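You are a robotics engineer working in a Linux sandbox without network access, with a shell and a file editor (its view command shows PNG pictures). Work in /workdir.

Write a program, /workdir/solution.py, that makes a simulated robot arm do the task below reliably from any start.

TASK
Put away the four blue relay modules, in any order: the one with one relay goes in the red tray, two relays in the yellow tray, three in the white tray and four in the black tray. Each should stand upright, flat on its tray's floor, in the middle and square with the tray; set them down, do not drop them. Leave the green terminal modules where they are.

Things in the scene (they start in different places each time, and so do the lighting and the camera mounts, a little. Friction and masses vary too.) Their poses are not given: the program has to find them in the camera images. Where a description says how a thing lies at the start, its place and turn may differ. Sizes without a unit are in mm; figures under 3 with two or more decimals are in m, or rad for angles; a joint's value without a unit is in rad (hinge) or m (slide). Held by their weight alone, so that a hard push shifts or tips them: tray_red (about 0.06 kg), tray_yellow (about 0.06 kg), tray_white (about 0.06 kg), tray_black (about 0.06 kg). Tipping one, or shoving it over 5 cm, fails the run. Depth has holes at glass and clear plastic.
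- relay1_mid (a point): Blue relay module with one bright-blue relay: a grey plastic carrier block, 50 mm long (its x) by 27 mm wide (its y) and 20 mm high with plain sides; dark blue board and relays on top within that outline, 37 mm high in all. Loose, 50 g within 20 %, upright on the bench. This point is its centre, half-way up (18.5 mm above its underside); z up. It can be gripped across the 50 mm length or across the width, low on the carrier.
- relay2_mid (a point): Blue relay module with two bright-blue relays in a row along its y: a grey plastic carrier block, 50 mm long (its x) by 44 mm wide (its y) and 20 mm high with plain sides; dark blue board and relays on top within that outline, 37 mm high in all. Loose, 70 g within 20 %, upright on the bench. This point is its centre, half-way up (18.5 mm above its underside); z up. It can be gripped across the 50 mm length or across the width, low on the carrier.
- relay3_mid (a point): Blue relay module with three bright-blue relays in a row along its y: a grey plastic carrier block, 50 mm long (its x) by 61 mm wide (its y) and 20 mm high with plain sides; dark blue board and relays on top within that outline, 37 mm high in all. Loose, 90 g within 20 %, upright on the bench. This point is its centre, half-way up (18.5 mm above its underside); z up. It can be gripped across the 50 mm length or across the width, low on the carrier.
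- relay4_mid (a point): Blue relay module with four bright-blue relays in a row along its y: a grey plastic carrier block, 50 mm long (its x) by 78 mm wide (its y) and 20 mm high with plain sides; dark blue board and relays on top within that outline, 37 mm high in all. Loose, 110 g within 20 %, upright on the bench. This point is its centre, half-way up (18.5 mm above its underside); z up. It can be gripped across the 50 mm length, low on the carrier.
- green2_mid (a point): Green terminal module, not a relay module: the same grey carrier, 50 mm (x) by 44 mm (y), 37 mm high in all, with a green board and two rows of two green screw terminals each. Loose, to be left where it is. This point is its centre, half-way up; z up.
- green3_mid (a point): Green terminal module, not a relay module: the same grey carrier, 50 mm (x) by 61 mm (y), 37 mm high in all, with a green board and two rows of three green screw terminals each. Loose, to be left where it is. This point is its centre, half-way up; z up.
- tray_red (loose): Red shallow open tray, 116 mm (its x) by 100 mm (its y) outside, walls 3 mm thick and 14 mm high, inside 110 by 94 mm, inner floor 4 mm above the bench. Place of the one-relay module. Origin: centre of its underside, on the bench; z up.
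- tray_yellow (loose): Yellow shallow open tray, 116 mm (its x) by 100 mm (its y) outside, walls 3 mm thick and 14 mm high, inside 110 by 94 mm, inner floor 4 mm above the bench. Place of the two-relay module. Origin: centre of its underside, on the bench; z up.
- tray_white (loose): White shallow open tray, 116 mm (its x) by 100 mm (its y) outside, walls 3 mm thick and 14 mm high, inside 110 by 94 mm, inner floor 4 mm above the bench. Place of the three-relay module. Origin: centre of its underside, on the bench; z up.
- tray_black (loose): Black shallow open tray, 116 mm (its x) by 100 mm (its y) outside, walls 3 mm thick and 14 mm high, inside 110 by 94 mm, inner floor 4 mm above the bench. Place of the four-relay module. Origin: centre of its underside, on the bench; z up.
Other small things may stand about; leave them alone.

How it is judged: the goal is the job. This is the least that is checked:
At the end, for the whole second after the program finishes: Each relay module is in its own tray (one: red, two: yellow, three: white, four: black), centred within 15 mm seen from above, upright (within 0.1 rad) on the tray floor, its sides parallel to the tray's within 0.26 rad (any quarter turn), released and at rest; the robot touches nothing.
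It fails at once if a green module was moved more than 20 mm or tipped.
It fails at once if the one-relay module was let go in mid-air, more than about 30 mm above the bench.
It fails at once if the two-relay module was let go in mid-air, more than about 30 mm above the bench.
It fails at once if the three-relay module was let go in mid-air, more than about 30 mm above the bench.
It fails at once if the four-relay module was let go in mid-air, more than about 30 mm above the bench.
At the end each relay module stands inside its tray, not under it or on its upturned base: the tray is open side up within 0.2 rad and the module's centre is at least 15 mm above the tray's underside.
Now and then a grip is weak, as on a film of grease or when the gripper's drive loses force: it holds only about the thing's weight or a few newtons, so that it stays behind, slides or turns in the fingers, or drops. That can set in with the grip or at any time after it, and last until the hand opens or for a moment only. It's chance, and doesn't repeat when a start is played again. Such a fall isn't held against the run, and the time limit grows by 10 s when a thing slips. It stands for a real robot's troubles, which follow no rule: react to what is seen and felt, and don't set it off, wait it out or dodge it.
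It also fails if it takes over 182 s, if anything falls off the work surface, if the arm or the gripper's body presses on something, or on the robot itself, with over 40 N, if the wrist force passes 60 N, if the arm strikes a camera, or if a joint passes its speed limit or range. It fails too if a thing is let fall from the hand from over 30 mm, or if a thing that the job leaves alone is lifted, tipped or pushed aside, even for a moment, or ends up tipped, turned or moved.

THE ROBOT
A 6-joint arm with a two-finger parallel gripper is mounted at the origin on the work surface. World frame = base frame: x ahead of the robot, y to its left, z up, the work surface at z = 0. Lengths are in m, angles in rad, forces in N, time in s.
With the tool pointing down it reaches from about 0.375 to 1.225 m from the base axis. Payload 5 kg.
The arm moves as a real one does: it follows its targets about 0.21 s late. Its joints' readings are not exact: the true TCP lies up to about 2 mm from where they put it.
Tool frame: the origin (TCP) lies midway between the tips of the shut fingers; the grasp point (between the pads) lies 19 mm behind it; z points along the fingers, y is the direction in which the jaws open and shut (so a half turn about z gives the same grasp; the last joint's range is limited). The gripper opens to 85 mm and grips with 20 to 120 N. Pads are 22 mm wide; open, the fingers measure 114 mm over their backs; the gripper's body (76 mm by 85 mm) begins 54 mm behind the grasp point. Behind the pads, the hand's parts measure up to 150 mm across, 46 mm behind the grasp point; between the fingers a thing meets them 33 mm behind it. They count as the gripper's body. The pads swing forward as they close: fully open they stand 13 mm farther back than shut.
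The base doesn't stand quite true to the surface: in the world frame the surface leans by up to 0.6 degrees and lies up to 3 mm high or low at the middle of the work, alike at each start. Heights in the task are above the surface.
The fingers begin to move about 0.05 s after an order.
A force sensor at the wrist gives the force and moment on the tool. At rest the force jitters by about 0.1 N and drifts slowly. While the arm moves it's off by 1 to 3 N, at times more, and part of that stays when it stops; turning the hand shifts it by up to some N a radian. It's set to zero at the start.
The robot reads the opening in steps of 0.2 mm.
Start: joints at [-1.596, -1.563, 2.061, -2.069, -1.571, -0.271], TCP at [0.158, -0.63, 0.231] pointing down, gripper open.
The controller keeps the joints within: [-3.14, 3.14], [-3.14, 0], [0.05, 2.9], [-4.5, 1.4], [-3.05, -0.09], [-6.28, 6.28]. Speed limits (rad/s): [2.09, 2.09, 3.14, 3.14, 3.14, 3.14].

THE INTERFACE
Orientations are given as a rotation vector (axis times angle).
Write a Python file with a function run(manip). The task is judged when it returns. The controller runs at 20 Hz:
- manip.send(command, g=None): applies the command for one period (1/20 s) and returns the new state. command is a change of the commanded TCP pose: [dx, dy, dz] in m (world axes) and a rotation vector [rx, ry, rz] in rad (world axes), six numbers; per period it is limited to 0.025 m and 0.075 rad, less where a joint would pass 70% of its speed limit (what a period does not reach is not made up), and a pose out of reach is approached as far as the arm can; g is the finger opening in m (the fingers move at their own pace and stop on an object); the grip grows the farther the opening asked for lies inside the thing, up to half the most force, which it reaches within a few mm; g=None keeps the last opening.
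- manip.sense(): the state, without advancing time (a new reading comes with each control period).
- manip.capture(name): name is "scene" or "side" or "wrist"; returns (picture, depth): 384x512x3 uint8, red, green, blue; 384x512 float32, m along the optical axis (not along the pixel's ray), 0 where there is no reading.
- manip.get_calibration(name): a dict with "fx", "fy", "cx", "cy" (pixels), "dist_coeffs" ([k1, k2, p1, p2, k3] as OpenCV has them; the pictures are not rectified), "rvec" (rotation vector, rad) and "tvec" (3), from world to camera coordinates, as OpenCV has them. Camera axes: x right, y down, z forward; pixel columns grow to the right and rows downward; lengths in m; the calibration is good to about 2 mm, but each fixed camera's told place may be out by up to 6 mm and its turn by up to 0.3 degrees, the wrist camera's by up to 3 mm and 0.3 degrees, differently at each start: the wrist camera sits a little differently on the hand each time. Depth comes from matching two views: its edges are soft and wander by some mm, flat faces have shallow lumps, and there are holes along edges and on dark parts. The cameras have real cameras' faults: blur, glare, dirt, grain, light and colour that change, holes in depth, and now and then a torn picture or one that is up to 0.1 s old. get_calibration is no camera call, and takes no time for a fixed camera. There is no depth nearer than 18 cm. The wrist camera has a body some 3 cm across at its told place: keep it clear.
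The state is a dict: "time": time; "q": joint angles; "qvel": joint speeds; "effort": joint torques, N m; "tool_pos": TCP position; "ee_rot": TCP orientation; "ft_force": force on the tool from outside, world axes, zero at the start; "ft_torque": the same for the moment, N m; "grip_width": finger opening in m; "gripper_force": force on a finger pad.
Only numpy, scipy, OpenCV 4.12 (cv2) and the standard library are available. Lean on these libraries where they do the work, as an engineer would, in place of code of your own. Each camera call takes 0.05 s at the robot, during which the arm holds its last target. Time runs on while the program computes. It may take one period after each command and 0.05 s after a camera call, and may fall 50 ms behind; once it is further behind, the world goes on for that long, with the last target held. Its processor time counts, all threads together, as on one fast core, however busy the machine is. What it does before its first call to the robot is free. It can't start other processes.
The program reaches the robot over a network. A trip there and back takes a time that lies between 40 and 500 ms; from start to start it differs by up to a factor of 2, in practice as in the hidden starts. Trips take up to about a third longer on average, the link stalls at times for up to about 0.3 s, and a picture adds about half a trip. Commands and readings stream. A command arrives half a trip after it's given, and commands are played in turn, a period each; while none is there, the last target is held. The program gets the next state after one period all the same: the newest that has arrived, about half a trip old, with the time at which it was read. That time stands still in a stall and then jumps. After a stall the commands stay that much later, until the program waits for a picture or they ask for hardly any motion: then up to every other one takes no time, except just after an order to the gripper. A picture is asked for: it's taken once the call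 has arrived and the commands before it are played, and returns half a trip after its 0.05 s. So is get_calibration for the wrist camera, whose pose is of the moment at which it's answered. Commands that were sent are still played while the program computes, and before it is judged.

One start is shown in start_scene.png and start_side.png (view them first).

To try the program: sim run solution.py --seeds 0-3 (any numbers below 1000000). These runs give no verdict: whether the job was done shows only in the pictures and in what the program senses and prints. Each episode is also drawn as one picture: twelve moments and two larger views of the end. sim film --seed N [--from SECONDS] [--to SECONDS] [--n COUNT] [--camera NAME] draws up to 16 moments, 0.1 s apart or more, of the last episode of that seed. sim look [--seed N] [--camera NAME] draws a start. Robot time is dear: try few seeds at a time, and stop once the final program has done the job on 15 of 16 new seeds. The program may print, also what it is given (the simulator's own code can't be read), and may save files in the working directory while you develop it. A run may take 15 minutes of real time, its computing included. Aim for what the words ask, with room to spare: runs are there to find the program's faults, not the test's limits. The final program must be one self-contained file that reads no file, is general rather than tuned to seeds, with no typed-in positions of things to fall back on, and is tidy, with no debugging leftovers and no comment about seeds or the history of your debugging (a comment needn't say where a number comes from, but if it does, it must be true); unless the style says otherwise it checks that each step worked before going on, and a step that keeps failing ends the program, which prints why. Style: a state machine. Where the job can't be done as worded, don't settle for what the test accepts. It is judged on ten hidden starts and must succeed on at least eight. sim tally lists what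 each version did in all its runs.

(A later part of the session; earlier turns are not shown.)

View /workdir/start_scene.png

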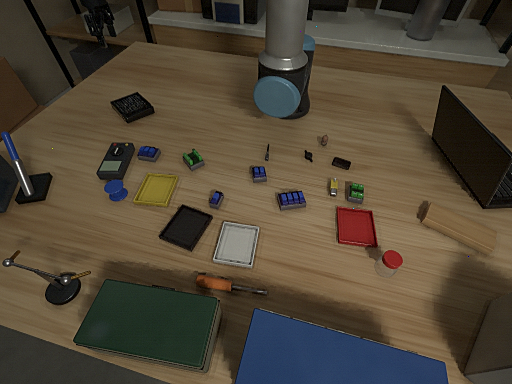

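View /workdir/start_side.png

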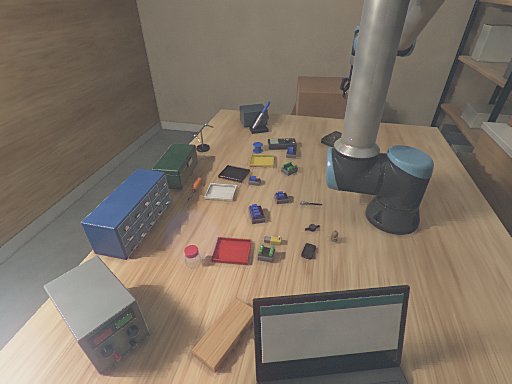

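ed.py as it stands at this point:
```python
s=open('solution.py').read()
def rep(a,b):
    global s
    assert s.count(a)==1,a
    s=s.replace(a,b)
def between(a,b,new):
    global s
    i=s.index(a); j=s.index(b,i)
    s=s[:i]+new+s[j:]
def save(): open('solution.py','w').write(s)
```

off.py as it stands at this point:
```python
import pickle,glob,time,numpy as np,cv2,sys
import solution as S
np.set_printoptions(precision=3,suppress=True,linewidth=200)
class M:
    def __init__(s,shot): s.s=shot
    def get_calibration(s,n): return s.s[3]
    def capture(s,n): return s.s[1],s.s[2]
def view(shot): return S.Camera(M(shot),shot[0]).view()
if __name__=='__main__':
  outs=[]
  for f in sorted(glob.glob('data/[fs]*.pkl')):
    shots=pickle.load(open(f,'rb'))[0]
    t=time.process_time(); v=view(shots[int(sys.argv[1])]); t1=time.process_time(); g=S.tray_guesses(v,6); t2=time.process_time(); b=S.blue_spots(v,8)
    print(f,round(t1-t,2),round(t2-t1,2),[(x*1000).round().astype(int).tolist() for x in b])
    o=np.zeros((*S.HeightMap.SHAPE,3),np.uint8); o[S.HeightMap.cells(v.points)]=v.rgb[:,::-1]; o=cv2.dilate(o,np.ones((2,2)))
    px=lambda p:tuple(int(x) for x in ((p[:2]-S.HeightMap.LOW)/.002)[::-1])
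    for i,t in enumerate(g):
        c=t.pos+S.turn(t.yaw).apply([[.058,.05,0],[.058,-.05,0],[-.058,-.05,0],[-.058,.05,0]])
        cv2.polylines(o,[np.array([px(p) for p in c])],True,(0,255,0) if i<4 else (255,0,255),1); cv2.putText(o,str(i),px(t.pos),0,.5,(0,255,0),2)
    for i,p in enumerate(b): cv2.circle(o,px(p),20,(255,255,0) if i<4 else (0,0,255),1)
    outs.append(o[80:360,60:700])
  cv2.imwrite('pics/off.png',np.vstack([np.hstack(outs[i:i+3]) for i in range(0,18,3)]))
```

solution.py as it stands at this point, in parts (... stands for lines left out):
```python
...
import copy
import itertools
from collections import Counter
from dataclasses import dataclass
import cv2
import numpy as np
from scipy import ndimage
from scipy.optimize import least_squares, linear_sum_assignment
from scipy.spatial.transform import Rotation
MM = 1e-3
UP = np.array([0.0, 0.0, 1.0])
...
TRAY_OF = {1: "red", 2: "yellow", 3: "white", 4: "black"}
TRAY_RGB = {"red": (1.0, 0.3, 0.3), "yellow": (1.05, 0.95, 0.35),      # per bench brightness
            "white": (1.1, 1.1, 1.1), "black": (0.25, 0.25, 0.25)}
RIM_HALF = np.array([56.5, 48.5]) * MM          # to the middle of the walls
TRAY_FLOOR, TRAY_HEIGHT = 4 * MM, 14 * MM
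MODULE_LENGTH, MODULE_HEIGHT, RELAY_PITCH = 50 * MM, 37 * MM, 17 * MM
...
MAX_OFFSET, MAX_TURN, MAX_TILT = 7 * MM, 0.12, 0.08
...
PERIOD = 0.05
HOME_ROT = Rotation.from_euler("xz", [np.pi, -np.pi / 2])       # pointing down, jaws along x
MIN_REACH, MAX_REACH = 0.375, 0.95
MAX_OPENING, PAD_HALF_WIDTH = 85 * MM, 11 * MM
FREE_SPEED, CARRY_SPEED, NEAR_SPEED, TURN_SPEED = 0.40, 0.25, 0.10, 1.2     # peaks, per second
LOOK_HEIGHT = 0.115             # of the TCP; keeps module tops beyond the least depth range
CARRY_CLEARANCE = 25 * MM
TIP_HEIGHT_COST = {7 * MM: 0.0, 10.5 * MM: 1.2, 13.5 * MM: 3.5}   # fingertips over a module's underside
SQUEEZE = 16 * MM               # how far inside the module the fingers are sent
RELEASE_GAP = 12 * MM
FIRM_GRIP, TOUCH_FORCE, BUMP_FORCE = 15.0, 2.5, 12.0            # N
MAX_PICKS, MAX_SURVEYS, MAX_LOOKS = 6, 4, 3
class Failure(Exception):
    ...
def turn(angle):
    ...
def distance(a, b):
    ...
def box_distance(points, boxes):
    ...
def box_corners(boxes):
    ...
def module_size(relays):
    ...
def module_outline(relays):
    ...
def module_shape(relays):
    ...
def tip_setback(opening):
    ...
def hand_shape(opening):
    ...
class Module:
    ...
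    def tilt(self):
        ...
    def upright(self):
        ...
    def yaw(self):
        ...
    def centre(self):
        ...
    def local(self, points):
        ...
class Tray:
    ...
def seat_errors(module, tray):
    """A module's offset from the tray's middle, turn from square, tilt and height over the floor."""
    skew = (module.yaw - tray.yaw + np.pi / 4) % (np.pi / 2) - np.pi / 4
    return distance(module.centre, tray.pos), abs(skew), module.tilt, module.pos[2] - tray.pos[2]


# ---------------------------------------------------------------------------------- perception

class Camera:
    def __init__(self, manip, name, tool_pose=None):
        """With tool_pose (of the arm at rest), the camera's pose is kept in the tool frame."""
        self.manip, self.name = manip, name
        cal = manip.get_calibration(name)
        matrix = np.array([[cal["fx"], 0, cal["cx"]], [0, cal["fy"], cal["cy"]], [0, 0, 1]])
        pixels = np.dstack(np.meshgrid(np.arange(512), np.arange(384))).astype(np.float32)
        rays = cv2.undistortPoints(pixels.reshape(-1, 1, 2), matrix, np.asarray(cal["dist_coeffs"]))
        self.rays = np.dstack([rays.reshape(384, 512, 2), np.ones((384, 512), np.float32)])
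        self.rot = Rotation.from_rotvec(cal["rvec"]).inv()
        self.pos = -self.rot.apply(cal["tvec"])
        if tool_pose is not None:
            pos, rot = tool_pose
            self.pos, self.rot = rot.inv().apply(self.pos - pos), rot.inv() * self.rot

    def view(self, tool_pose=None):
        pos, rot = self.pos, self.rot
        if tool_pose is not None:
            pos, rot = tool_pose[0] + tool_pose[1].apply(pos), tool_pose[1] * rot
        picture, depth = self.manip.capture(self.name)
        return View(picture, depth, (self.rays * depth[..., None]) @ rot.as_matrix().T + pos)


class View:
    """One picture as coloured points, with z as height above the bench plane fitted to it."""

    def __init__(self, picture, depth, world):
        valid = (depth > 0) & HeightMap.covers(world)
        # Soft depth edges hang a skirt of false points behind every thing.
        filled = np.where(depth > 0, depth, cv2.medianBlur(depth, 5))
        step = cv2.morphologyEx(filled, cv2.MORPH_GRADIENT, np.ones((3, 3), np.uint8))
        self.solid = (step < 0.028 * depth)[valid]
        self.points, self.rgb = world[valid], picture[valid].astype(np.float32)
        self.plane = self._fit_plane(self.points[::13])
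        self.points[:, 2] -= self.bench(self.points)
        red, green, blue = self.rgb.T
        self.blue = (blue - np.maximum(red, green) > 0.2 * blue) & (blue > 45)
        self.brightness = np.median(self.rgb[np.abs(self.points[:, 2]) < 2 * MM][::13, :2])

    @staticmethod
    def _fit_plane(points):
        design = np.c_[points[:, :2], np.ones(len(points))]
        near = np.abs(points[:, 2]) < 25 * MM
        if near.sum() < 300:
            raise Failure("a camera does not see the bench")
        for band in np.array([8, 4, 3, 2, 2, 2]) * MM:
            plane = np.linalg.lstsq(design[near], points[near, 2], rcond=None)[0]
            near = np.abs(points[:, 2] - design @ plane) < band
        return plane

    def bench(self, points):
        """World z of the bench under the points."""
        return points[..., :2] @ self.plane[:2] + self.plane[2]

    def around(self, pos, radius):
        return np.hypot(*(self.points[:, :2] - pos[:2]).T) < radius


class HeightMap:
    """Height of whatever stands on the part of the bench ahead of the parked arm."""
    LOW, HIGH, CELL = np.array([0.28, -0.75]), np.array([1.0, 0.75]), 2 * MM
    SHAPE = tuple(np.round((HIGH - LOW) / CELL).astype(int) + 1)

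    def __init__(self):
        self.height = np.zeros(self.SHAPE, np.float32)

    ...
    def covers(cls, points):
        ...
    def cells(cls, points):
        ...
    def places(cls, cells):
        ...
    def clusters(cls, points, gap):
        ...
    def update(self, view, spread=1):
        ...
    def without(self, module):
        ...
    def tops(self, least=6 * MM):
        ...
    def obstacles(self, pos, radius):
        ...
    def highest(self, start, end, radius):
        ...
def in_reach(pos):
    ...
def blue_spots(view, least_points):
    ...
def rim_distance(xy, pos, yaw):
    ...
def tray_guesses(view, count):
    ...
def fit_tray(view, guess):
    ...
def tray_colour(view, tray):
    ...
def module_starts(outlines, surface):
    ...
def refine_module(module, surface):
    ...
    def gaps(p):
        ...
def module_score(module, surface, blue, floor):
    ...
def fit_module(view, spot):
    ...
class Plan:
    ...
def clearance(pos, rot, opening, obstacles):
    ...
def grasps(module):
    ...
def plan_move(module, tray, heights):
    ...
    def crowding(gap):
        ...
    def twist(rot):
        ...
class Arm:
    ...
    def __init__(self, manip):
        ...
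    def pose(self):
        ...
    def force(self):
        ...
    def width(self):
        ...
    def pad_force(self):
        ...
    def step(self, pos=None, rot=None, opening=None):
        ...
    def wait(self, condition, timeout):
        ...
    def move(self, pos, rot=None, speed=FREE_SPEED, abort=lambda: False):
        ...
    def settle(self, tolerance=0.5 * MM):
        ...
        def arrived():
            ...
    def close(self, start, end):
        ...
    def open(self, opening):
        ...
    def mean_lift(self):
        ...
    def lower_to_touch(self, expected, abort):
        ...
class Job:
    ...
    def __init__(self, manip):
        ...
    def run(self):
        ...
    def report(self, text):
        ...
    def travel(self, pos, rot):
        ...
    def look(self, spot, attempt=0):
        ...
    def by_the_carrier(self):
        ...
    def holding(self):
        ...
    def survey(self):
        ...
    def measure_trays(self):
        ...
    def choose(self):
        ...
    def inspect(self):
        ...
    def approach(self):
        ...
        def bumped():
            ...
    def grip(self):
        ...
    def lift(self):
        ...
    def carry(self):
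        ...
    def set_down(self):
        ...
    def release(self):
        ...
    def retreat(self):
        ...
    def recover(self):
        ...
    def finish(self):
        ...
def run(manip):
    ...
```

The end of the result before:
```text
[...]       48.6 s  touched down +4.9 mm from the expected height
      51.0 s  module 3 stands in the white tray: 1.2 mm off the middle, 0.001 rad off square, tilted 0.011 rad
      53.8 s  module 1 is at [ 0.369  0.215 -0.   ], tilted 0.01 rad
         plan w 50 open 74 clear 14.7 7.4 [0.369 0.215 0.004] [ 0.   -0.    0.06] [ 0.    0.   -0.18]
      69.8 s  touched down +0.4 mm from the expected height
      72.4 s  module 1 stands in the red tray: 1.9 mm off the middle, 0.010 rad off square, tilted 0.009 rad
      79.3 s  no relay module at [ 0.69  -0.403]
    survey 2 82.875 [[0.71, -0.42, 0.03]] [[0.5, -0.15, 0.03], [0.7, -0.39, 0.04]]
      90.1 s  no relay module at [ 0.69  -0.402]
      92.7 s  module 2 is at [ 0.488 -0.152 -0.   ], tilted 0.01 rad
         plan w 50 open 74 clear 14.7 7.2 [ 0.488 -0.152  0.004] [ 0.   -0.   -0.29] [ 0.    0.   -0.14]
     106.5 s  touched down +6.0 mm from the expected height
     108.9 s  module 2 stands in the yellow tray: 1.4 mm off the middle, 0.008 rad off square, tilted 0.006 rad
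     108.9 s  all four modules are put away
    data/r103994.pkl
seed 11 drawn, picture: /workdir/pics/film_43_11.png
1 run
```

```bash
cd /workdir; python3 - <<'E'
from ed import *
rep('''ahead of the parked arm."""
    LOW, HIGH, CELL = np.array([0.28, -0.75])''','''ahead of the robot."""
    LOW, HIGH, CELL = np.array([0.18, -0.75])''')
rep('''        valid = (depth > 0) & HeightMap.covers(world)
''','''        parked_arm = (world[..., 0] < 0.31) & (world[..., 2] > 70 * MM)
        valid = (depth > 0) & HeightMap.covers(world) & ~parked_arm
''')
save()
import pickle,numpy as np
log=pickle.load(open('data/r103994.pkl','rb'))[2]
for a,b in((39.5,48.6),(97.5,106.5)):
    print([(round(s['time'],1),round(s['gripper_force'])) for c,g,s in log if a<s['time']<b and s['gripper_force']<50], [round(s['ft_force'][2],1) for c,g,s in log if b-.7<s['time']<b+.2])
E
python3 off.py 0 | cut -c1-150; python3 -m pyflakes solution.py 2>/dev/null; awk 'length>115' solution.py
```

View /workdir/pics/off.png

```text
[(41.1, 21), (41.1, 6), (41.2, 38)] [np.float64(-0.6), np.float64(-0.5), np.float64(-0.5), np.float64(-0.8), np.float64(-0.8), np.float64(-0.7), np.float64(0.3), np.float64(3.5), np.float64(5.7), np.float64(7.7), np.float64(10.3), np.float64(12.1), np.float64(16.3), np.float64(21.0), np.float64(20.2), np.float64(15.8), np.float64(7.1)]
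[(99.4, 23), (99.4, 6), (99.5, 5)] [np.float64(-0.1), np.float64(-0.2), np.float64(-0.2), np.float64(-0.1), np.float64(-0.1), np.float64(-0.4), np.float64(-0.1), np.float64(1.0), np.float64(5.4), np.float64(8.6), np.float64(9.6), np.float64(11.6), np.float64(15.3), np.float64(18.3), np.float64(21.6), np.float64(23.9), np.float64(13.5), np.float64(6.7)]
data/f100747.pkl 0.05 0.17 [[532, -119, 31], [391, 311, 31], [433, -43, 32], [497, 65, 32], [604, -398, 37]]
data/f103994.pkl 0.03 0.17 [[377, 209, 30], [483, -46, 31], [494, -158, 31], [491, 322, 31], [691, -402, 39]]
data/f104786.pkl 0.03 0.16 [[517, -327, 29], [423, -301, 29], [538, -185, 32], [494, 155, 28], [634, -426, 39]]
data/f110778.pkl 0.03 0.21 [[440, -236, 30], [480, -344, 31], [459, 0, 32], [469, 343, 32], [680, -390, 39]]
data/f133654.pkl 0.04 0.18 [[430, -8, 30], [522, 8, 30], [488, -381, 31], [566, 166, 32], [675, -411, 39]]
data/f62165.pkl 0.03 0.16 [[517, 431, 30], [524, -224, 30], [557, -71, 28], [438, -266, 31], [747, -410, 39]]
data/f68016.pkl 0.03 0.17 [[501, 362, 29], [355, -310, 31], [428, 217, 32], [476, -281, 32], [644, -368, 39]]
data/f68093.pkl 0.04 0.18 [[502, 226, 30], [496, -447, 31], [414, 191, 31], [591, -70, 27], [666, -413, 39]]
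data/f73720.pkl 0.04 0.22 [[489, -162, 30], [429, 128, 31], [509, -306, 31], [356, -277, 31], [660, -405, 38]]
data/f88496.pkl 0.04 0.22 [[401, 273, 30], [406, -145, 30], [392, -258, 31], [487, 129, 28], [644, -415, 38]]
data/f89805.pkl 0.04 0.23 [[429, -141, 30], [481, -319, 30], [468, -56, 30], [362, -266, 32], [688, -396, 39]]
data/f91440.pkl 0.04 0.21 [[455, 23, 30], [561, -35, 30], [542, -384, 31], [357, 324, 31], [717, -425, 39]]
data/f91709.pkl 0.03 0.17 [[417, -241, 30], [447, 93, 30], [429, -131, 31], [473, -339, 31], [554, -371, 38]]
data/f94921.pkl 0.03 0.17 [[432, 349, 30], [442, 4, 30], [471, -112, 31], [431, 228, 32], [615, -389, 38]]
data/s0.pkl 0.04 0.23 [[349, 345, 29], [419, -111, 31], [545, -351, 32], [383, -281, 27], [633, -364, 39]]
data/s1.pkl 0.04 0.18 [[445, -111, 28], [446, -342, 32], [449, 355, 32], [464, -222, 32], [621, -354, 39]]
data/s2.pkl 0.05 0.22 [[507, -455, 29], [505, -109, 32], [475, 355, 32], [449, -233, 32], [648, -375, 39]]
data/s3.pkl 0.05 0.26 [[363, -267, 31], [591, 7, 31], [521, -89, 31], [512, -206, 28], [651, -427, 39]]
            return np.linalg.norm(pos - self.pos) < tolerance and (rot * self.rot.inv()).magnitude() < 8 * tolerance
```

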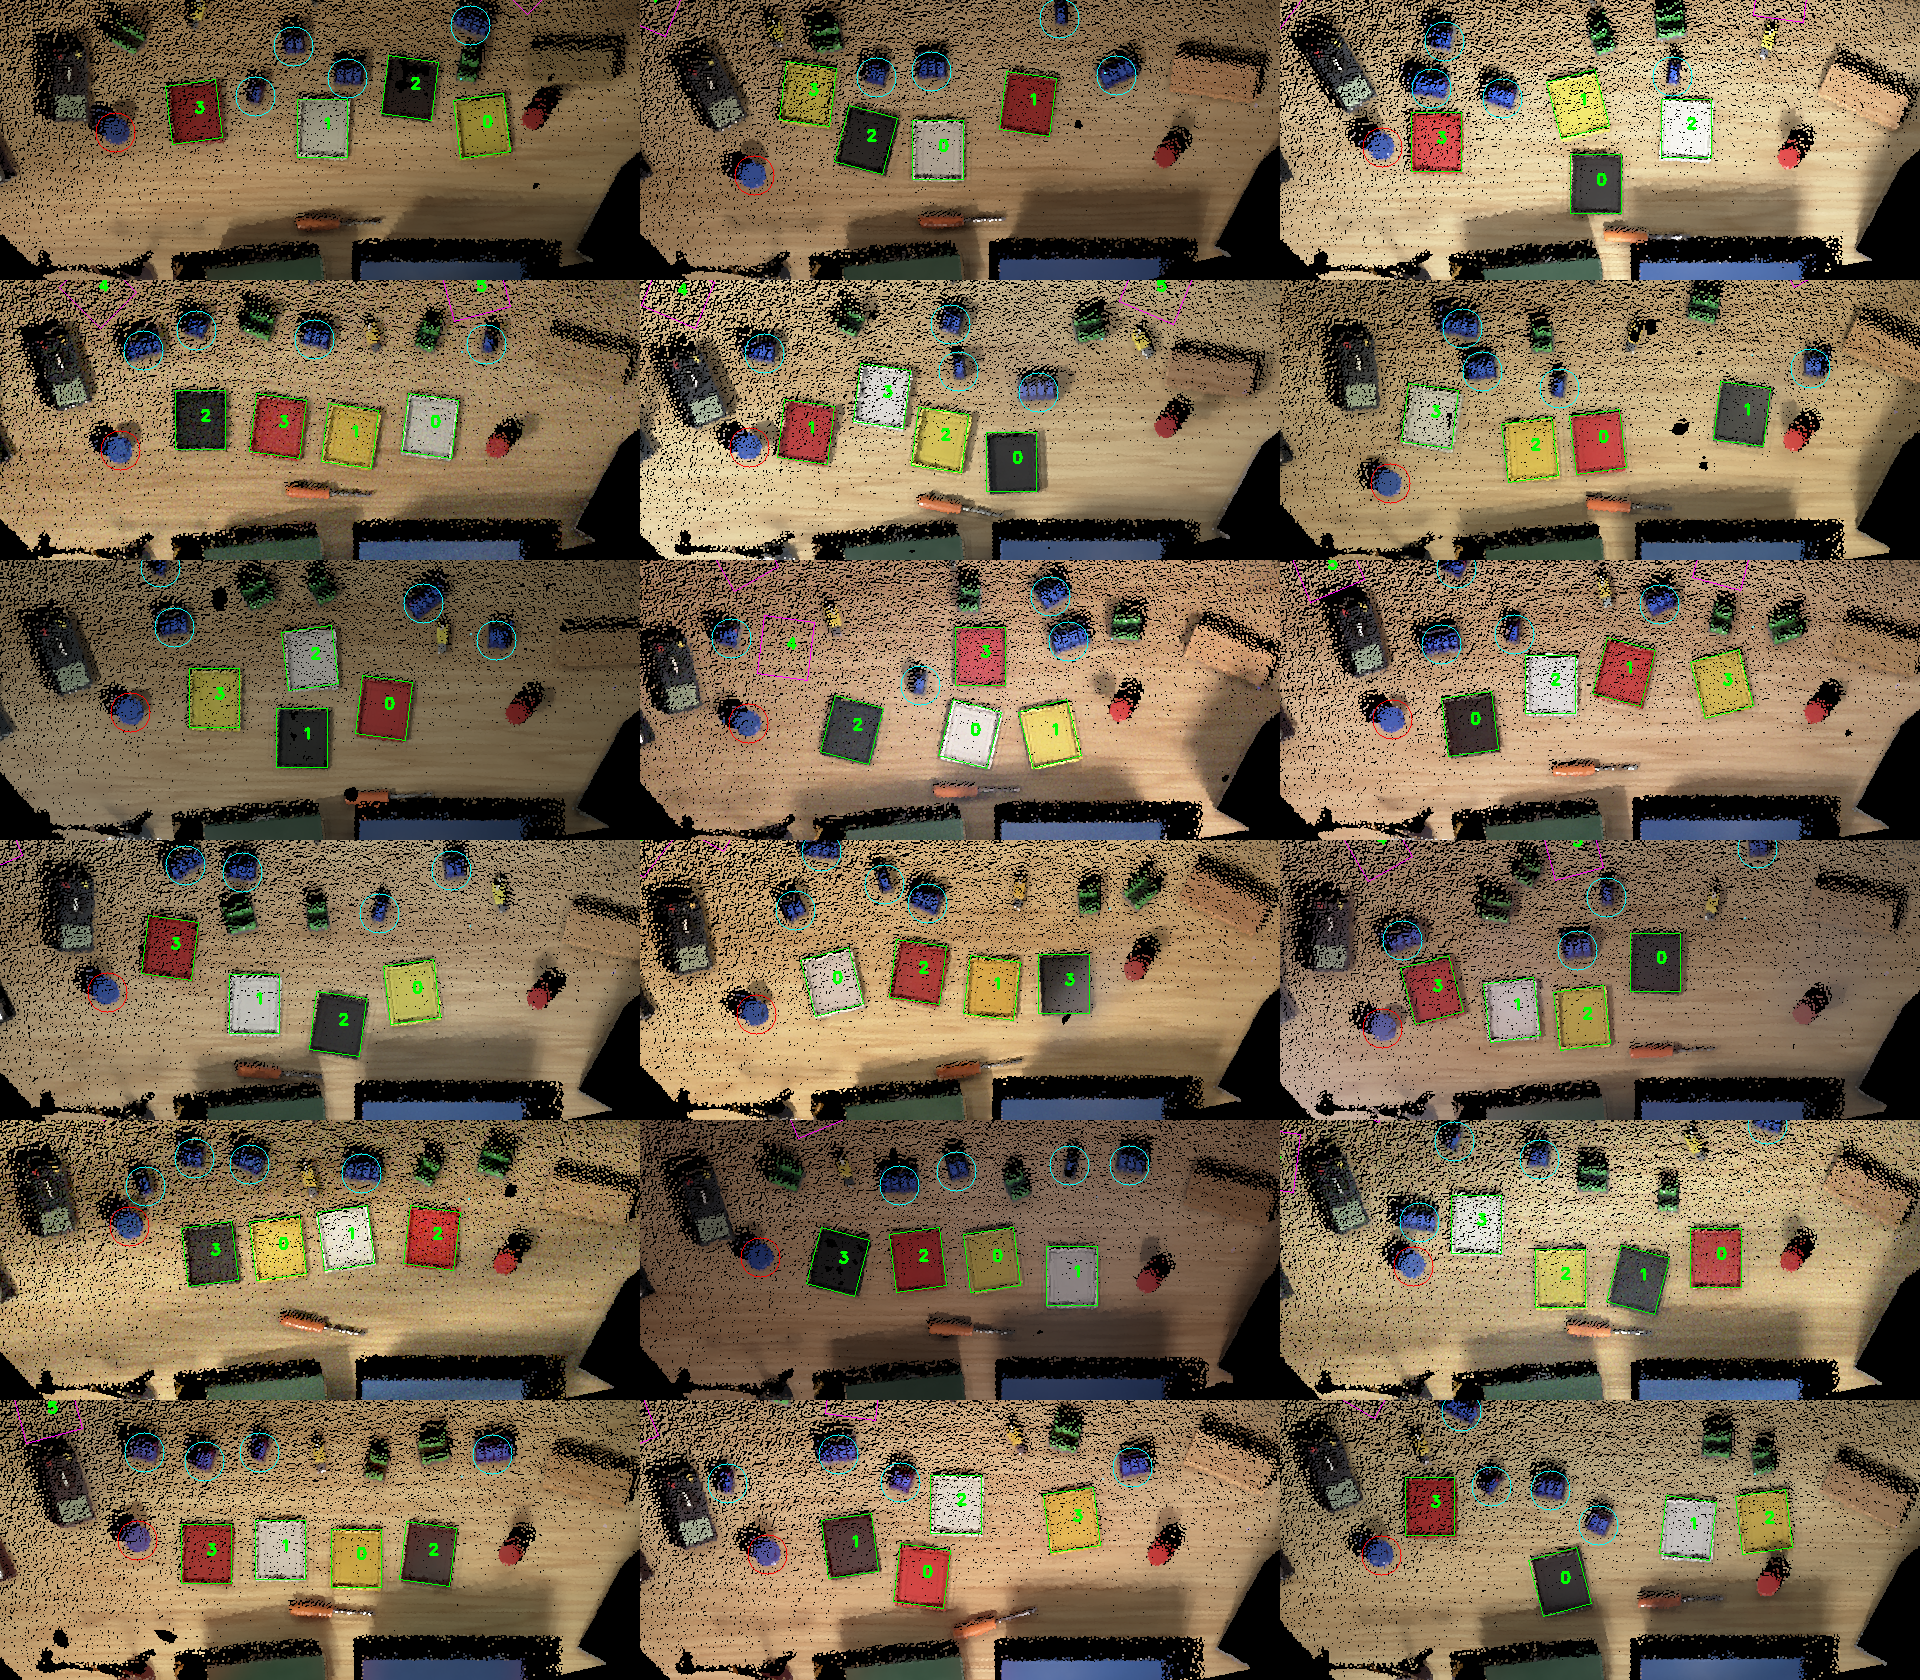

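```bash
cd /workdir; python3 - <<'E'
from ed import *
rep('''            return np.linalg.norm(pos - self.pos) < tolerance and (rot * self.rot.inv()).magnitude() < 8 * tolerance
''','''            return max(np.linalg.norm(pos - self.pos), 0.125 * (rot * self.rot.inv()).magnitude()) < tolerance
''')
save()
E
md5sum solution.py; sim run solution.py --seeds 100-107 > outA.txt; grep -v -e "touched down +0" -e "is at.*tilted 0.0[012]" outA.txt
```

```text
d2ca3019e6885a066a84efbf6a019932  solution.py
seed 100: ran (104.72 s, 0.49 s of it while the program computed)
  peaks (forces smoothed over 0.04 s; joint_speed as a share of its limit): {'wrist_N': 20.31, 'joint_speed': 0.34}
  printed:
      33.3 s  module 4 stands in the black tray: 0.9 mm off the middle, 0.005 rad off square, tilted 0.003 rad
      55.1 s  module 2 stands in the yellow tray: 0.4 mm off the middle, 0.008 rad off square, tilted 0.004 rad
      77.2 s  module 3 stands in the white tray: 1.0 mm off the middle, 0.015 rad off square, tilted 0.005 rad
     102.7 s  module 1 stands in the red tray: 1.2 mm off the middle, 0.006 rad off square, tilted 0.010 rad
     102.7 s  all four modules are put away
seed 101: ran (113.65 s, 0.47 s of it while the program computed)
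  peaks (forces smoothed over 0.04 s; joint_speed as a share of its limit): {'wrist_N': 17.33, 'joint_speed': 0.31}
  printed:
      37.0 s  module 3 stands in the white tray: 0.6 mm off the middle, 0.000 rad off square, tilted 0.006 rad
      62.9 s  module 1 stands in the red tray: 0.4 mm off the middle, 0.004 rad off square, tilted 0.008 rad
      89.1 s  module 4 stands in the black tray: 0.2 mm off the middle, 0.000 rad off square, tilted 0.004 rad
     111.5 s  module 2 stands in the yellow tray: 0.7 mm off the middle, 0.027 rad off square, tilted 0.010 rad
     111.5 s  all four modules are put away
seed 102: ran (119.51 s, 0.33 s of it while the program computed)
  peaks (forces smoothed over 0.04 s; joint_speed as a share of its limit): {'wrist_N': 16.55, 'joint_speed': 0.41}
  printed:
      32.2 s  module 1 stands in the red tray: 0.7 mm off the middle, 0.000 rad off square, tilted 0.010 rad
      38.8 s  the grip on module 3 went slack
      44.7 s  felt no touch -3.0 mm from the expected height
      66.9 s  module 3 stands in the white tray: 0.6 mm off the middle, 0.012 rad off square, tilted 0.003 rad
      92.4 s  module 2 stands in the yellow tray: 0.6 mm off the middle, 0.006 rad off square, tilted 0.007 rad
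     117.5 s  module 4 stands in the black tray: 0.9 mm off the middle, 0.008 rad off square, tilted 0.007 rad
     117.5 s  all four modules are put away
seed 103: ran (122.43 s, 0.38 s of it while the program computed)
  peaks (forces smoothed over 0.04 s; joint_speed as a share of its limit): {'wrist_N': 21.5, 'joint_speed': 0.4}
  printed:
      39.8 s  module 3 stands in the white tray: 1.9 mm off the middle, 0.006 rad off square, tilted 0.006 rad
      65.2 s  module 1 stands in the red tray: 1.5 mm off the middle, 0.007 rad off square, tilted 0.010 rad
      93.5 s  module 4 stands in the black tray: 1.9 mm off the middle, 0.006 rad off square, tilted 0.003 rad
     117.3 s  touched down -0.1 mm from the expected height
     120.2 s  module 2 stands in the yellow tray: 2.2 mm off the middle, 0.000 rad off square, tilted 0.009 rad
     120.2 s  all four modules are put away
seed 104: ran (136.7 s, 0.52 s of it while the program computed)
  peaks (forces smoothed over 0.04 s; joint_speed as a share of its limit): {'wrist_N': 17.97, 'joint_speed': 0.41}
  printed:
      19.3 s  the grip on module 2 went slack
      25.9 s  touched down -0.8 mm from the expected height
      53.8 s  module 2 stands in the yellow tray: 0.2 mm off the middle, 0.004 rad off square, tilted 0.005 rad
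      81.0 s  module 1 stands in the red tray: 0.9 mm off the middle, 0.002 rad off square, tilted 0.012 rad
     106.9 s  module 3 stands in the white tray: 1.1 mm off the middle, 0.004 rad off square, tilted 0.005 rad
     131.5 s  touched down -0.1 mm from the expected height
     134.3 s  module 4 stands in the black tray: 0.2 mm off the middle, 0.001 rad off square, tilted 0.003 rad
     134.3 s  all four modules are put away
seed 105: ran (102.71 s, 0.29 s of it while the program computed)
  peaks (forces smoothed over 0.04 s; joint_speed as a share of its limit): {'wrist_N': 27.21, 'joint_speed': 0.37}
  printed:
      29.7 s  touched down +5.4 mm from the expected height
      32.5 s  module 2 stands in the yellow tray: 2.0 mm off the middle, 0.005 rad off square, tilted 0.007 rad
      55.8 s  module 3 stands in the white tray: 2.4 mm off the middle, 0.017 rad off square, tilted 0.005 rad
      75.0 s  touched down +5.1 mm from the expected height
      77.8 s  module 1 stands in the red tray: 3.0 mm off the middle, 0.003 rad off square, tilted 0.009 rad
     100.6 s  module 4 stands in the black tray: 2.8 mm off the middle, 0.004 rad off square, tilted 0.001 rad
     100.6 s  all four modules are put away
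seed 106: ran (118.59 s, 0.41 s of it while the program computed)
  peaks (forces smoothed over 0.04 s; joint_speed as a share of its limit): {'wrist_N': 21.3, 'joint_speed': 0.33}
  printed:
      37.0 s  module 1 stands in the red tray: 0.9 mm off the middle, 0.030 rad off square, tilted 0.007 rad
      66.2 s  module 4 stands in the black tray: 0.9 mm off the middle, 0.005 rad off square, tilted 0.001 rad
      90.8 s  module 2 stands in the yellow tray: 0.8 mm off the middle, 0.023 rad off square, tilted 0.011 rad
     116.2 s  module 3 stands in the white tray: 0.4 mm off the middle, 0.003 rad off square, tilted 0.001 rad
     116.2 s  all four modules are put away
seed 107: ran (120.38 s, 0.28 s of it while the program computed)
  peaks (forces smoothed over 0.04 s; joint_speed as a share of its limit): {'wrist_N': 20.18, 'joint_speed': 0.41}
  printed:
      38.3 s  module 4 stands in the black tray: 0.9 mm off the middle, 0.005 rad off square, tilted 0.003 rad
      64.1 s  module 2 stands in the yellow tray: 1.5 mm off the middle, 0.007 rad off square, tilted 0.013 rad
      91.6 s  module 3 stands in the white tray: 0.8 mm off the middle, 0.001 rad off square, tilted 0.004 rad
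     118.3 s  module 1 stands in the red tray: 2.0 mm off the middle, 0.016 rad off square, tilted 0.005 rad
     118.3 s  all four modules are put away
seed 100 drawn, picture: /workdir/pics/film_51_100.png
seed 101 drawn, picture: /workdir/pics/film_51_101.png
seed 102 drawn, picture: /workdir/pics/film_51_102.png
seed 103 drawn, picture: /workdir/pics/film_51_103.png
seed 104 drawn, picture: /workdir/pics/film_51_104.png
seed 105 drawn, picture: /workdir/pics/film_51_105.png
seed 106 drawn, picture: /workdir/pics/film_51_106.png
seed 107 drawn, picture: /workdir/pics/film_51_107.png
8 run
```

```bash
cd /workdir; sim run solution.py --seeds 108-115 > outB.txt; grep -v -e "touched down +0" -e "is at.*tilted 0.0[012]" outB.txt
python3 - <<'E'
import cv2,glob,numpy as np
for k,rg in enumerate((range(100,108),range(108,116))):
    rows=[]
    for s in rg:
        im=cv2.imread(glob.glob(f'pics/film_*_{s}.png')[0])
        a=cv2.resize(im[60:200,30:270],None,fx=2,fy=2,interpolation=cv2.INTER_CUBIC); b=cv2.resize(im[510:650,930:1170],None,fx=2,fy=2,interpolation=cv2.INTER_CUBIC)
        rows.append(np.hstack([a,b]))
    cv2.imwrite(f'pics/sum{k}.png',np.vstack([np.hstack(rows[i:i+2]) for i in range(0,8,2)]))
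E
```

View /workdir/pics/sum0.png

View /workdir/pics/sum1.png

```text
seed 108: ran (99.59 s, 0.22 s of it while the program computed)
  peaks (forces smoothed over 0.04 s; joint_speed as a share of its limit): {'wrist_N': 17.57, 'joint_speed': 0.38}
  printed:
      31.9 s  module 2 stands in the yellow tray: 0.5 mm off the middle, 0.003 rad off square, tilted 0.007 rad
      55.0 s  module 4 stands in the black tray: 0.4 mm off the middle, 0.002 rad off square, tilted 0.003 rad
      76.8 s  module 1 stands in the red tray: 0.5 mm off the middle, 0.001 rad off square, tilted 0.004 rad
      97.7 s  module 3 stands in the white tray: 0.7 mm off the middle, 0.012 rad off square, tilted 0.008 rad
      97.7 s  all four modules are put away
seed 109: ran (106.4 s, 0.33 s of it while the program computed)
  peaks (forces smoothed over 0.04 s; joint_speed as a share of its limit): {'wrist_N': 23.18, 'joint_speed': 0.32}
  printed:
      35.8 s  module 4 stands in the black tray: 3.9 mm off the middle, 0.007 rad off square, tilted 0.002 rad
      59.3 s  module 3 stands in the white tray: 3.9 mm off the middle, 0.009 rad off square, tilted 0.006 rad
      82.0 s  module 2 stands in the yellow tray: 2.5 mm off the middle, 0.011 rad off square, tilted 0.004 rad
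     104.5 s  module 1 stands in the red tray: 3.2 mm off the middle, 0.001 rad off square, tilted 0.007 rad
     104.5 s  all four modules are put away
seed 110: ran (104.77 s, 0.29 s of it while the program computed)
  peaks (forces smoothed over 0.04 s; joint_speed as a share of its limit): {'wrist_N': 22.66, 'joint_speed': 0.39}
  printed:
      34.6 s  module 2 stands in the yellow tray: 0.2 mm off the middle, 0.005 rad off square, tilted 0.010 rad
      57.2 s  module 3 stands in the white tray: 0.4 mm off the middle, 0.000 rad off square, tilted 0.006 rad
      80.0 s  module 1 stands in the red tray: 0.5 mm off the middle, 0.016 rad off square, tilted 0.010 rad
     102.7 s  module 4 stands in the black tray: 0.2 mm off the middle, 0.002 rad off square, tilted 0.005 rad
     102.7 s  all four modules are put away
seed 111: ran (111.36 s, 0.45 s of it while the program computed)
  peaks (forces smoothed over 0.04 s; joint_speed as a share of its limit): {'wrist_N': 20.18, 'joint_speed': 0.36}
  printed:
      37.3 s  module 1 stands in the red tray: 0.4 mm off the middle, 0.001 rad off square, tilted 0.010 rad
      61.5 s  module 2 stands in the yellow tray: 0.9 mm off the middle, 0.006 rad off square, tilted 0.004 rad
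      87.0 s  module 3 stands in the white tray: 0.9 mm off the middle, 0.001 rad off square, tilted 0.004 rad
     109.3 s  module 4 stands in the black tray: 0.5 mm off the middle, 0.005 rad off square, tilted 0.006 rad
     109.3 s  all four modules are put away
seed 112: ran (105.37 s, 0.24 s of it while the program computed)
  peaks (forces smoothed over 0.04 s; joint_speed as a share of its limit): {'wrist_N': 23.1, 'joint_speed': 0.43}
  printed:
      33.7 s  module 1 stands in the red tray: 1.8 mm off the middle, 0.016 rad off square, tilted 0.012 rad
      56.2 s  module 3 stands in the white tray: 2.1 mm off the middle, 0.001 rad off square, tilted 0.003 rad
      80.5 s  module 2 stands in the yellow tray: 1.3 mm off the middle, 0.000 rad off square, tilted 0.008 rad
     103.3 s  module 4 stands in the black tray: 2.6 mm off the middle, 0.002 rad off square, tilted 0.003 rad
     103.3 s  all four modules are put away
seed 113: ran (105.03 s, 0.4 s of it while the program computed)
  peaks (forces smoothed over 0.04 s; joint_speed as a share of its limit): {'wrist_N': 18.09, 'joint_speed': 0.35}
  printed:
      34.9 s  module 1 stands in the red tray: 1.9 mm off the middle, 0.001 rad off square, tilted 0.015 rad
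      57.3 s  module 3 stands in the white tray: 0.3 mm off the middle, 0.002 rad off square, tilted 0.006 rad
      80.5 s  module 4 stands in the black tray: 0.0 mm off the middle, 0.002 rad off square, tilted 0.000 rad
     103.1 s  module 2 stands in the yellow tray: 1.6 mm off the middle, 0.005 rad off square, tilted 0.002 rad
     103.1 s  all four modules are put away
seed 114: ran (121.6 s, 0.4 s of it while the program computed)
  peaks (forces smoothed over 0.04 s; joint_speed as a share of its limit): {'wrist_N': 18.42, 'joint_speed': 0.36}
  printed:
      32.6 s  module 4 stands in the black tray: 0.3 mm off the middle, 0.002 rad off square, tilted 0.001 rad
      39.6 s  the grip on module 1 went slack
      46.5 s  felt no touch -3.0 mm from the expected height
      69.7 s  module 1 stands in the red tray: 0.4 mm off the middle, 0.014 rad off square, tilted 0.009 rad
      94.2 s  module 3 stands in the white tray: 0.3 mm off the middle, 0.012 rad off square, tilted 0.002 rad
     119.6 s  module 2 stands in the yellow tray: 0.6 mm off the middle, 0.007 rad off square, tilted 0.004 rad
     119.6 s  all four modules are put away
seed 115: ran (100.5 s, 0.32 s of it while the program computed)
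  peaks (forces smoothed over 0.04 s; joint_speed as a share of its limit): {'wrist_N': 20.54, 'joint_speed': 0.39}
  printed:
      32.5 s  module 1 stands in the red tray: 0.8 mm off the middle, 0.031 rad off square, tilted 0.011 rad
      56.2 s  module 3 stands in the white tray: 1.1 mm off the middle, 0.006 rad off square, tilted 0.003 rad
      77.0 s  module 4 stands in the black tray: 0.4 mm off the middle, 0.001 rad off square, tilted 0.003 rad
      98.6 s  module 2 stands in the yellow tray: 1.1 mm off the middle, 0.009 rad off square, tilted 0.014 rad
      98.6 s  all four modules are put away
seed 108 drawn, picture: /workdir/pics/film_59_108.png
seed 109 drawn, picture: /workdir/pics/film_59_109.png
seed 110 drawn, picture: /workdir/pics/film_59_110.png
seed 111 drawn, picture: /workdir/pics/film_59_111.png
seed 112 drawn, picture: /workdir/pics/film_59_112.png
seed 113 drawn, picture: /workdir/pics/film_59_113.png
seed 114 drawn, picture: /workdir/pics/film_59_114.png
seed 115 drawn, picture: /workdir/pics/film_59_115.png
8 run
```

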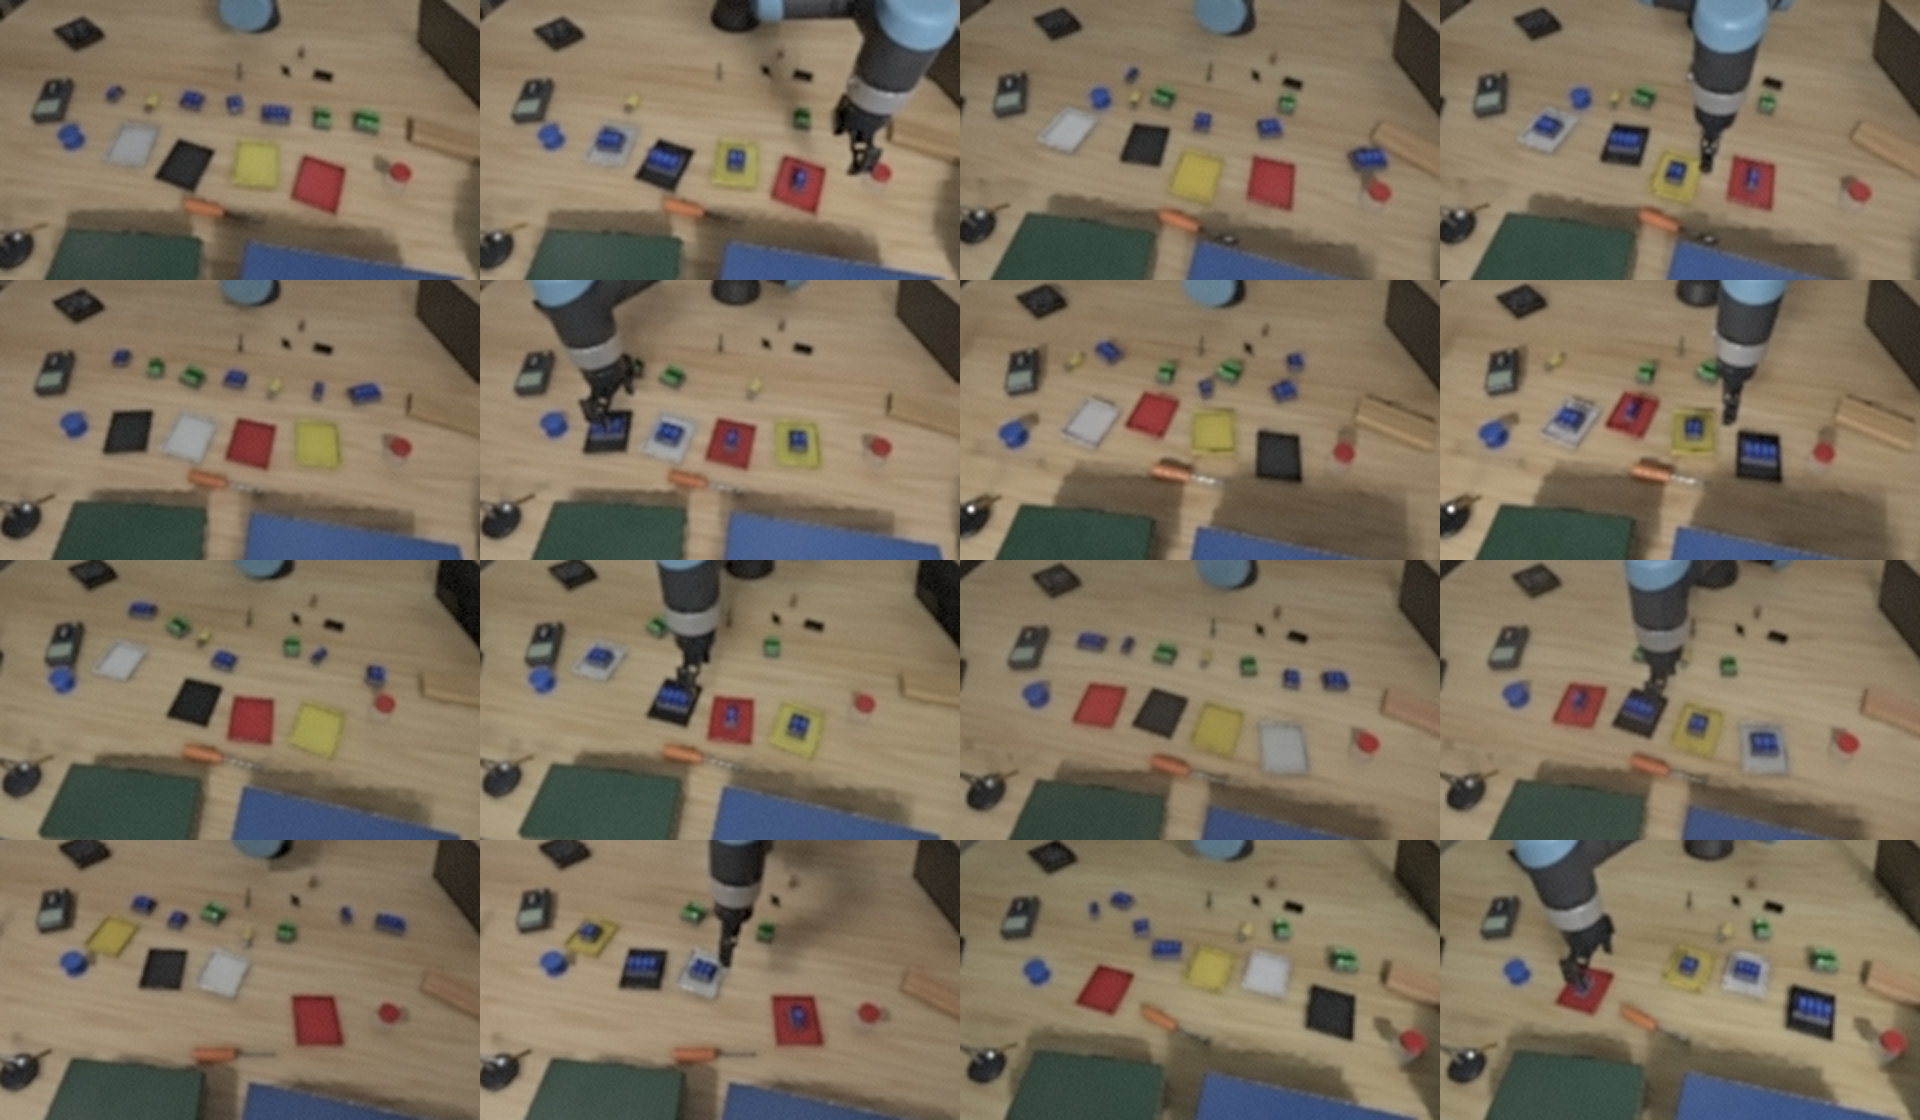

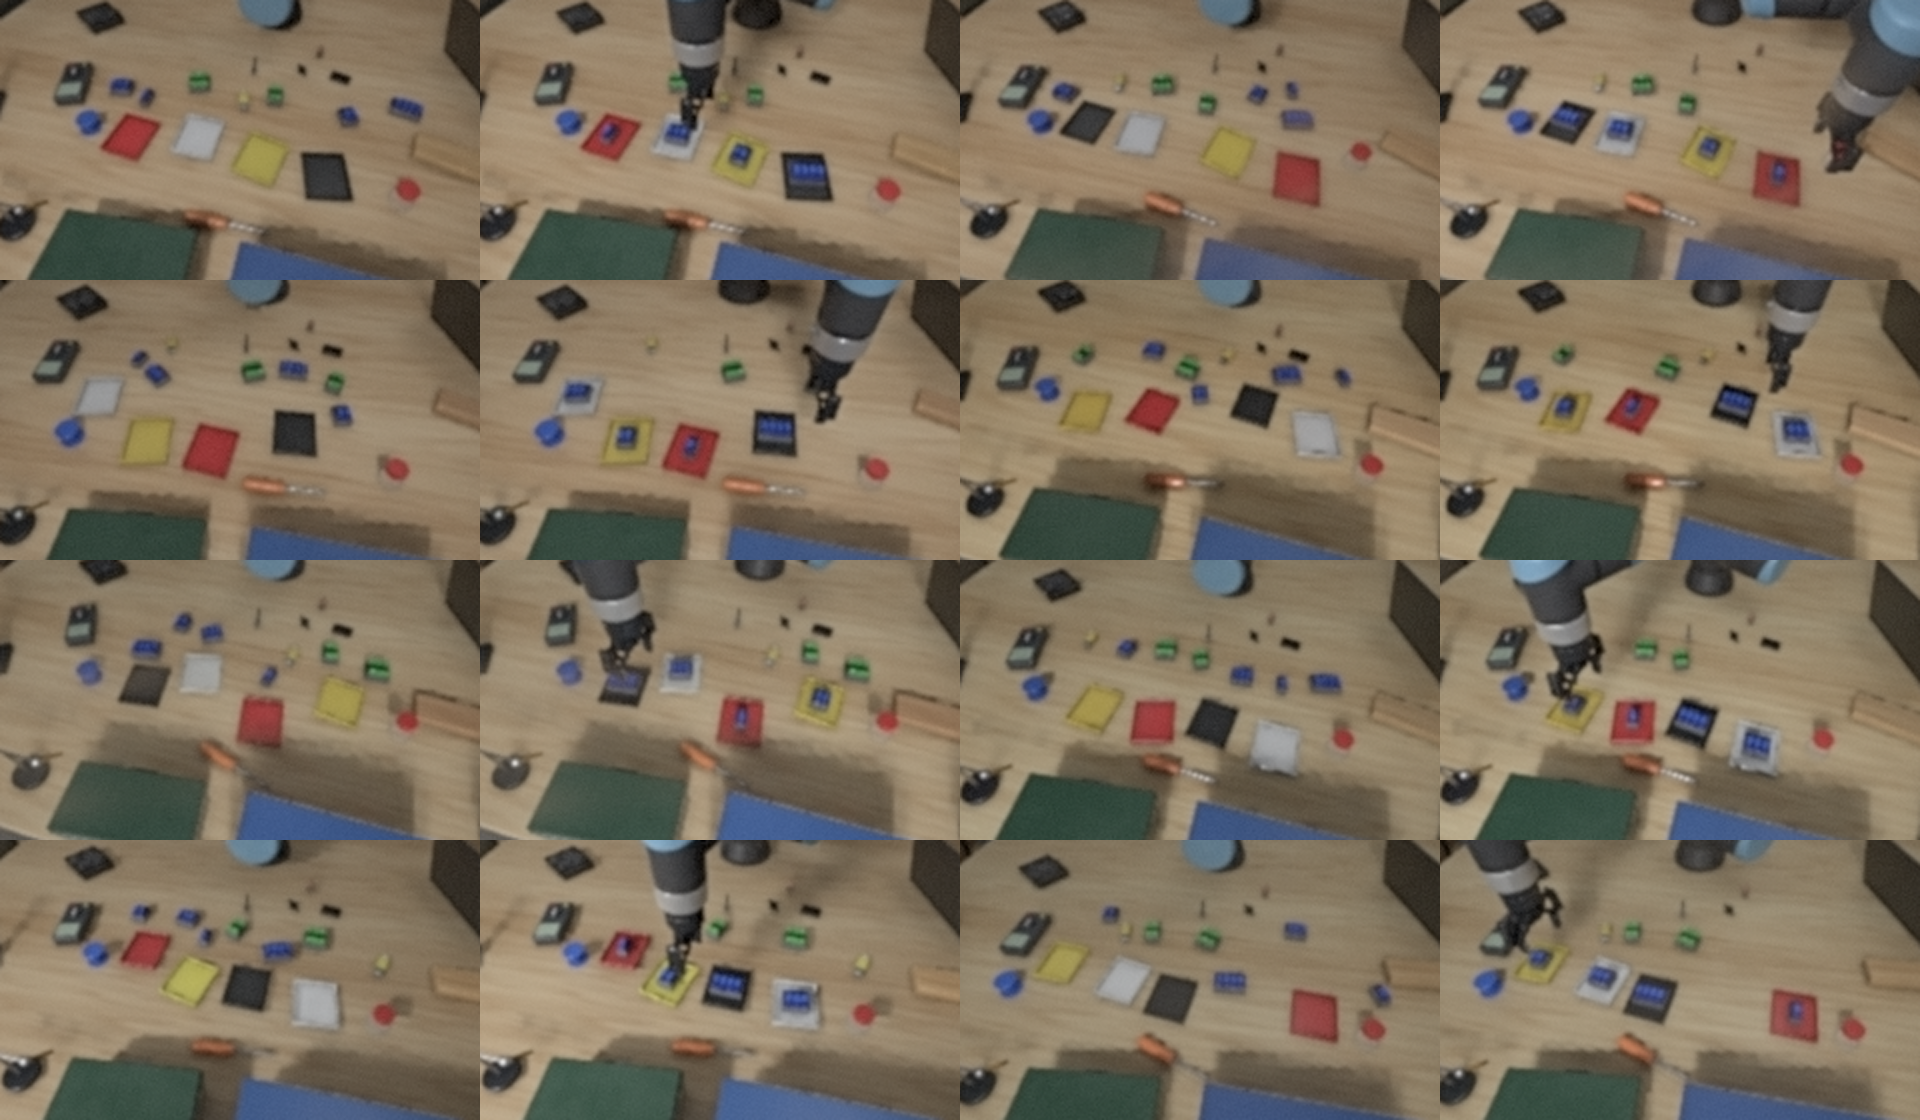

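```bash
cd /workdir; md5sum solution.py; wc -l solution.py; grep -n -i -E "seed|pickle|debug|open\(" solution.py; sim tally | tail -8; mkdir -p dev_tools; mv a.py b.py t.py probe*.py off*.py rp.py sh.py lg.py ed.py tail.py force.py drop.py miss.py dev.py out*.txt data dev_tools/; rm -rf __pycache__; ls
```

```text
d2ca3019e6885a066a84efbf6a019932  solution.py
859 solution.py
396:    seed = blue & (np.hypot(*(points[:, :2] - spot[:2]).T) < 25 * MM)
397:    if seed.sum() < 30:
400:    blob = labels == np.bincount(labels[seed]).argmax()
576:    def open(self, opening):
831:        self.arm.open(min(self.plan.width + RELEASE_GAP, MAX_OPENING))
version 6, dev.py: 5 runs, on seeds 1-5; peak wrist force 21 N, highest fall 0 mm, largest shift of a thing to be left alone 0 mm
version 7, dev.py: 1 runs, on seeds 1; peak wrist force 18 N, highest fall 1 mm, largest shift of a thing to be left alone 0 mm
version 8, dev.py: 8 runs, on seeds 6-13; peak wrist force 25 N, highest fall 0 mm, largest shift of a thing to be left alone 0 mm
version 9, dev.py: 1 runs, on seeds 9; peak wrist force 22 N, highest fall 21 mm, largest shift of a thing to be left alone 0 mm
version 10, dev.py: 2 runs, on seeds 9-10; peak wrist force 68 N, highest fall 43 mm, largest shift of a thing to be left alone 0 mm
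version 11, dev.py: 1 runs, on seeds 10; peak wrist force 22 N, highest fall 43 mm, largest shift of a thing to be left alone 0 mm
version 12, dev.py: 1 runs, on seeds 11; peak wrist force 23 N, highest fall 0 mm, largest shift of a thing to be left alone 0 mm
version 13, solution.py as it stands: 16 runs, on seeds 100-115; peak wrist force 27 N, highest fall 0 mm, largest shift of a thing to be left alone 0 mm
dev_tools
pics
solution.py
start_scene.png
start_side.png
```

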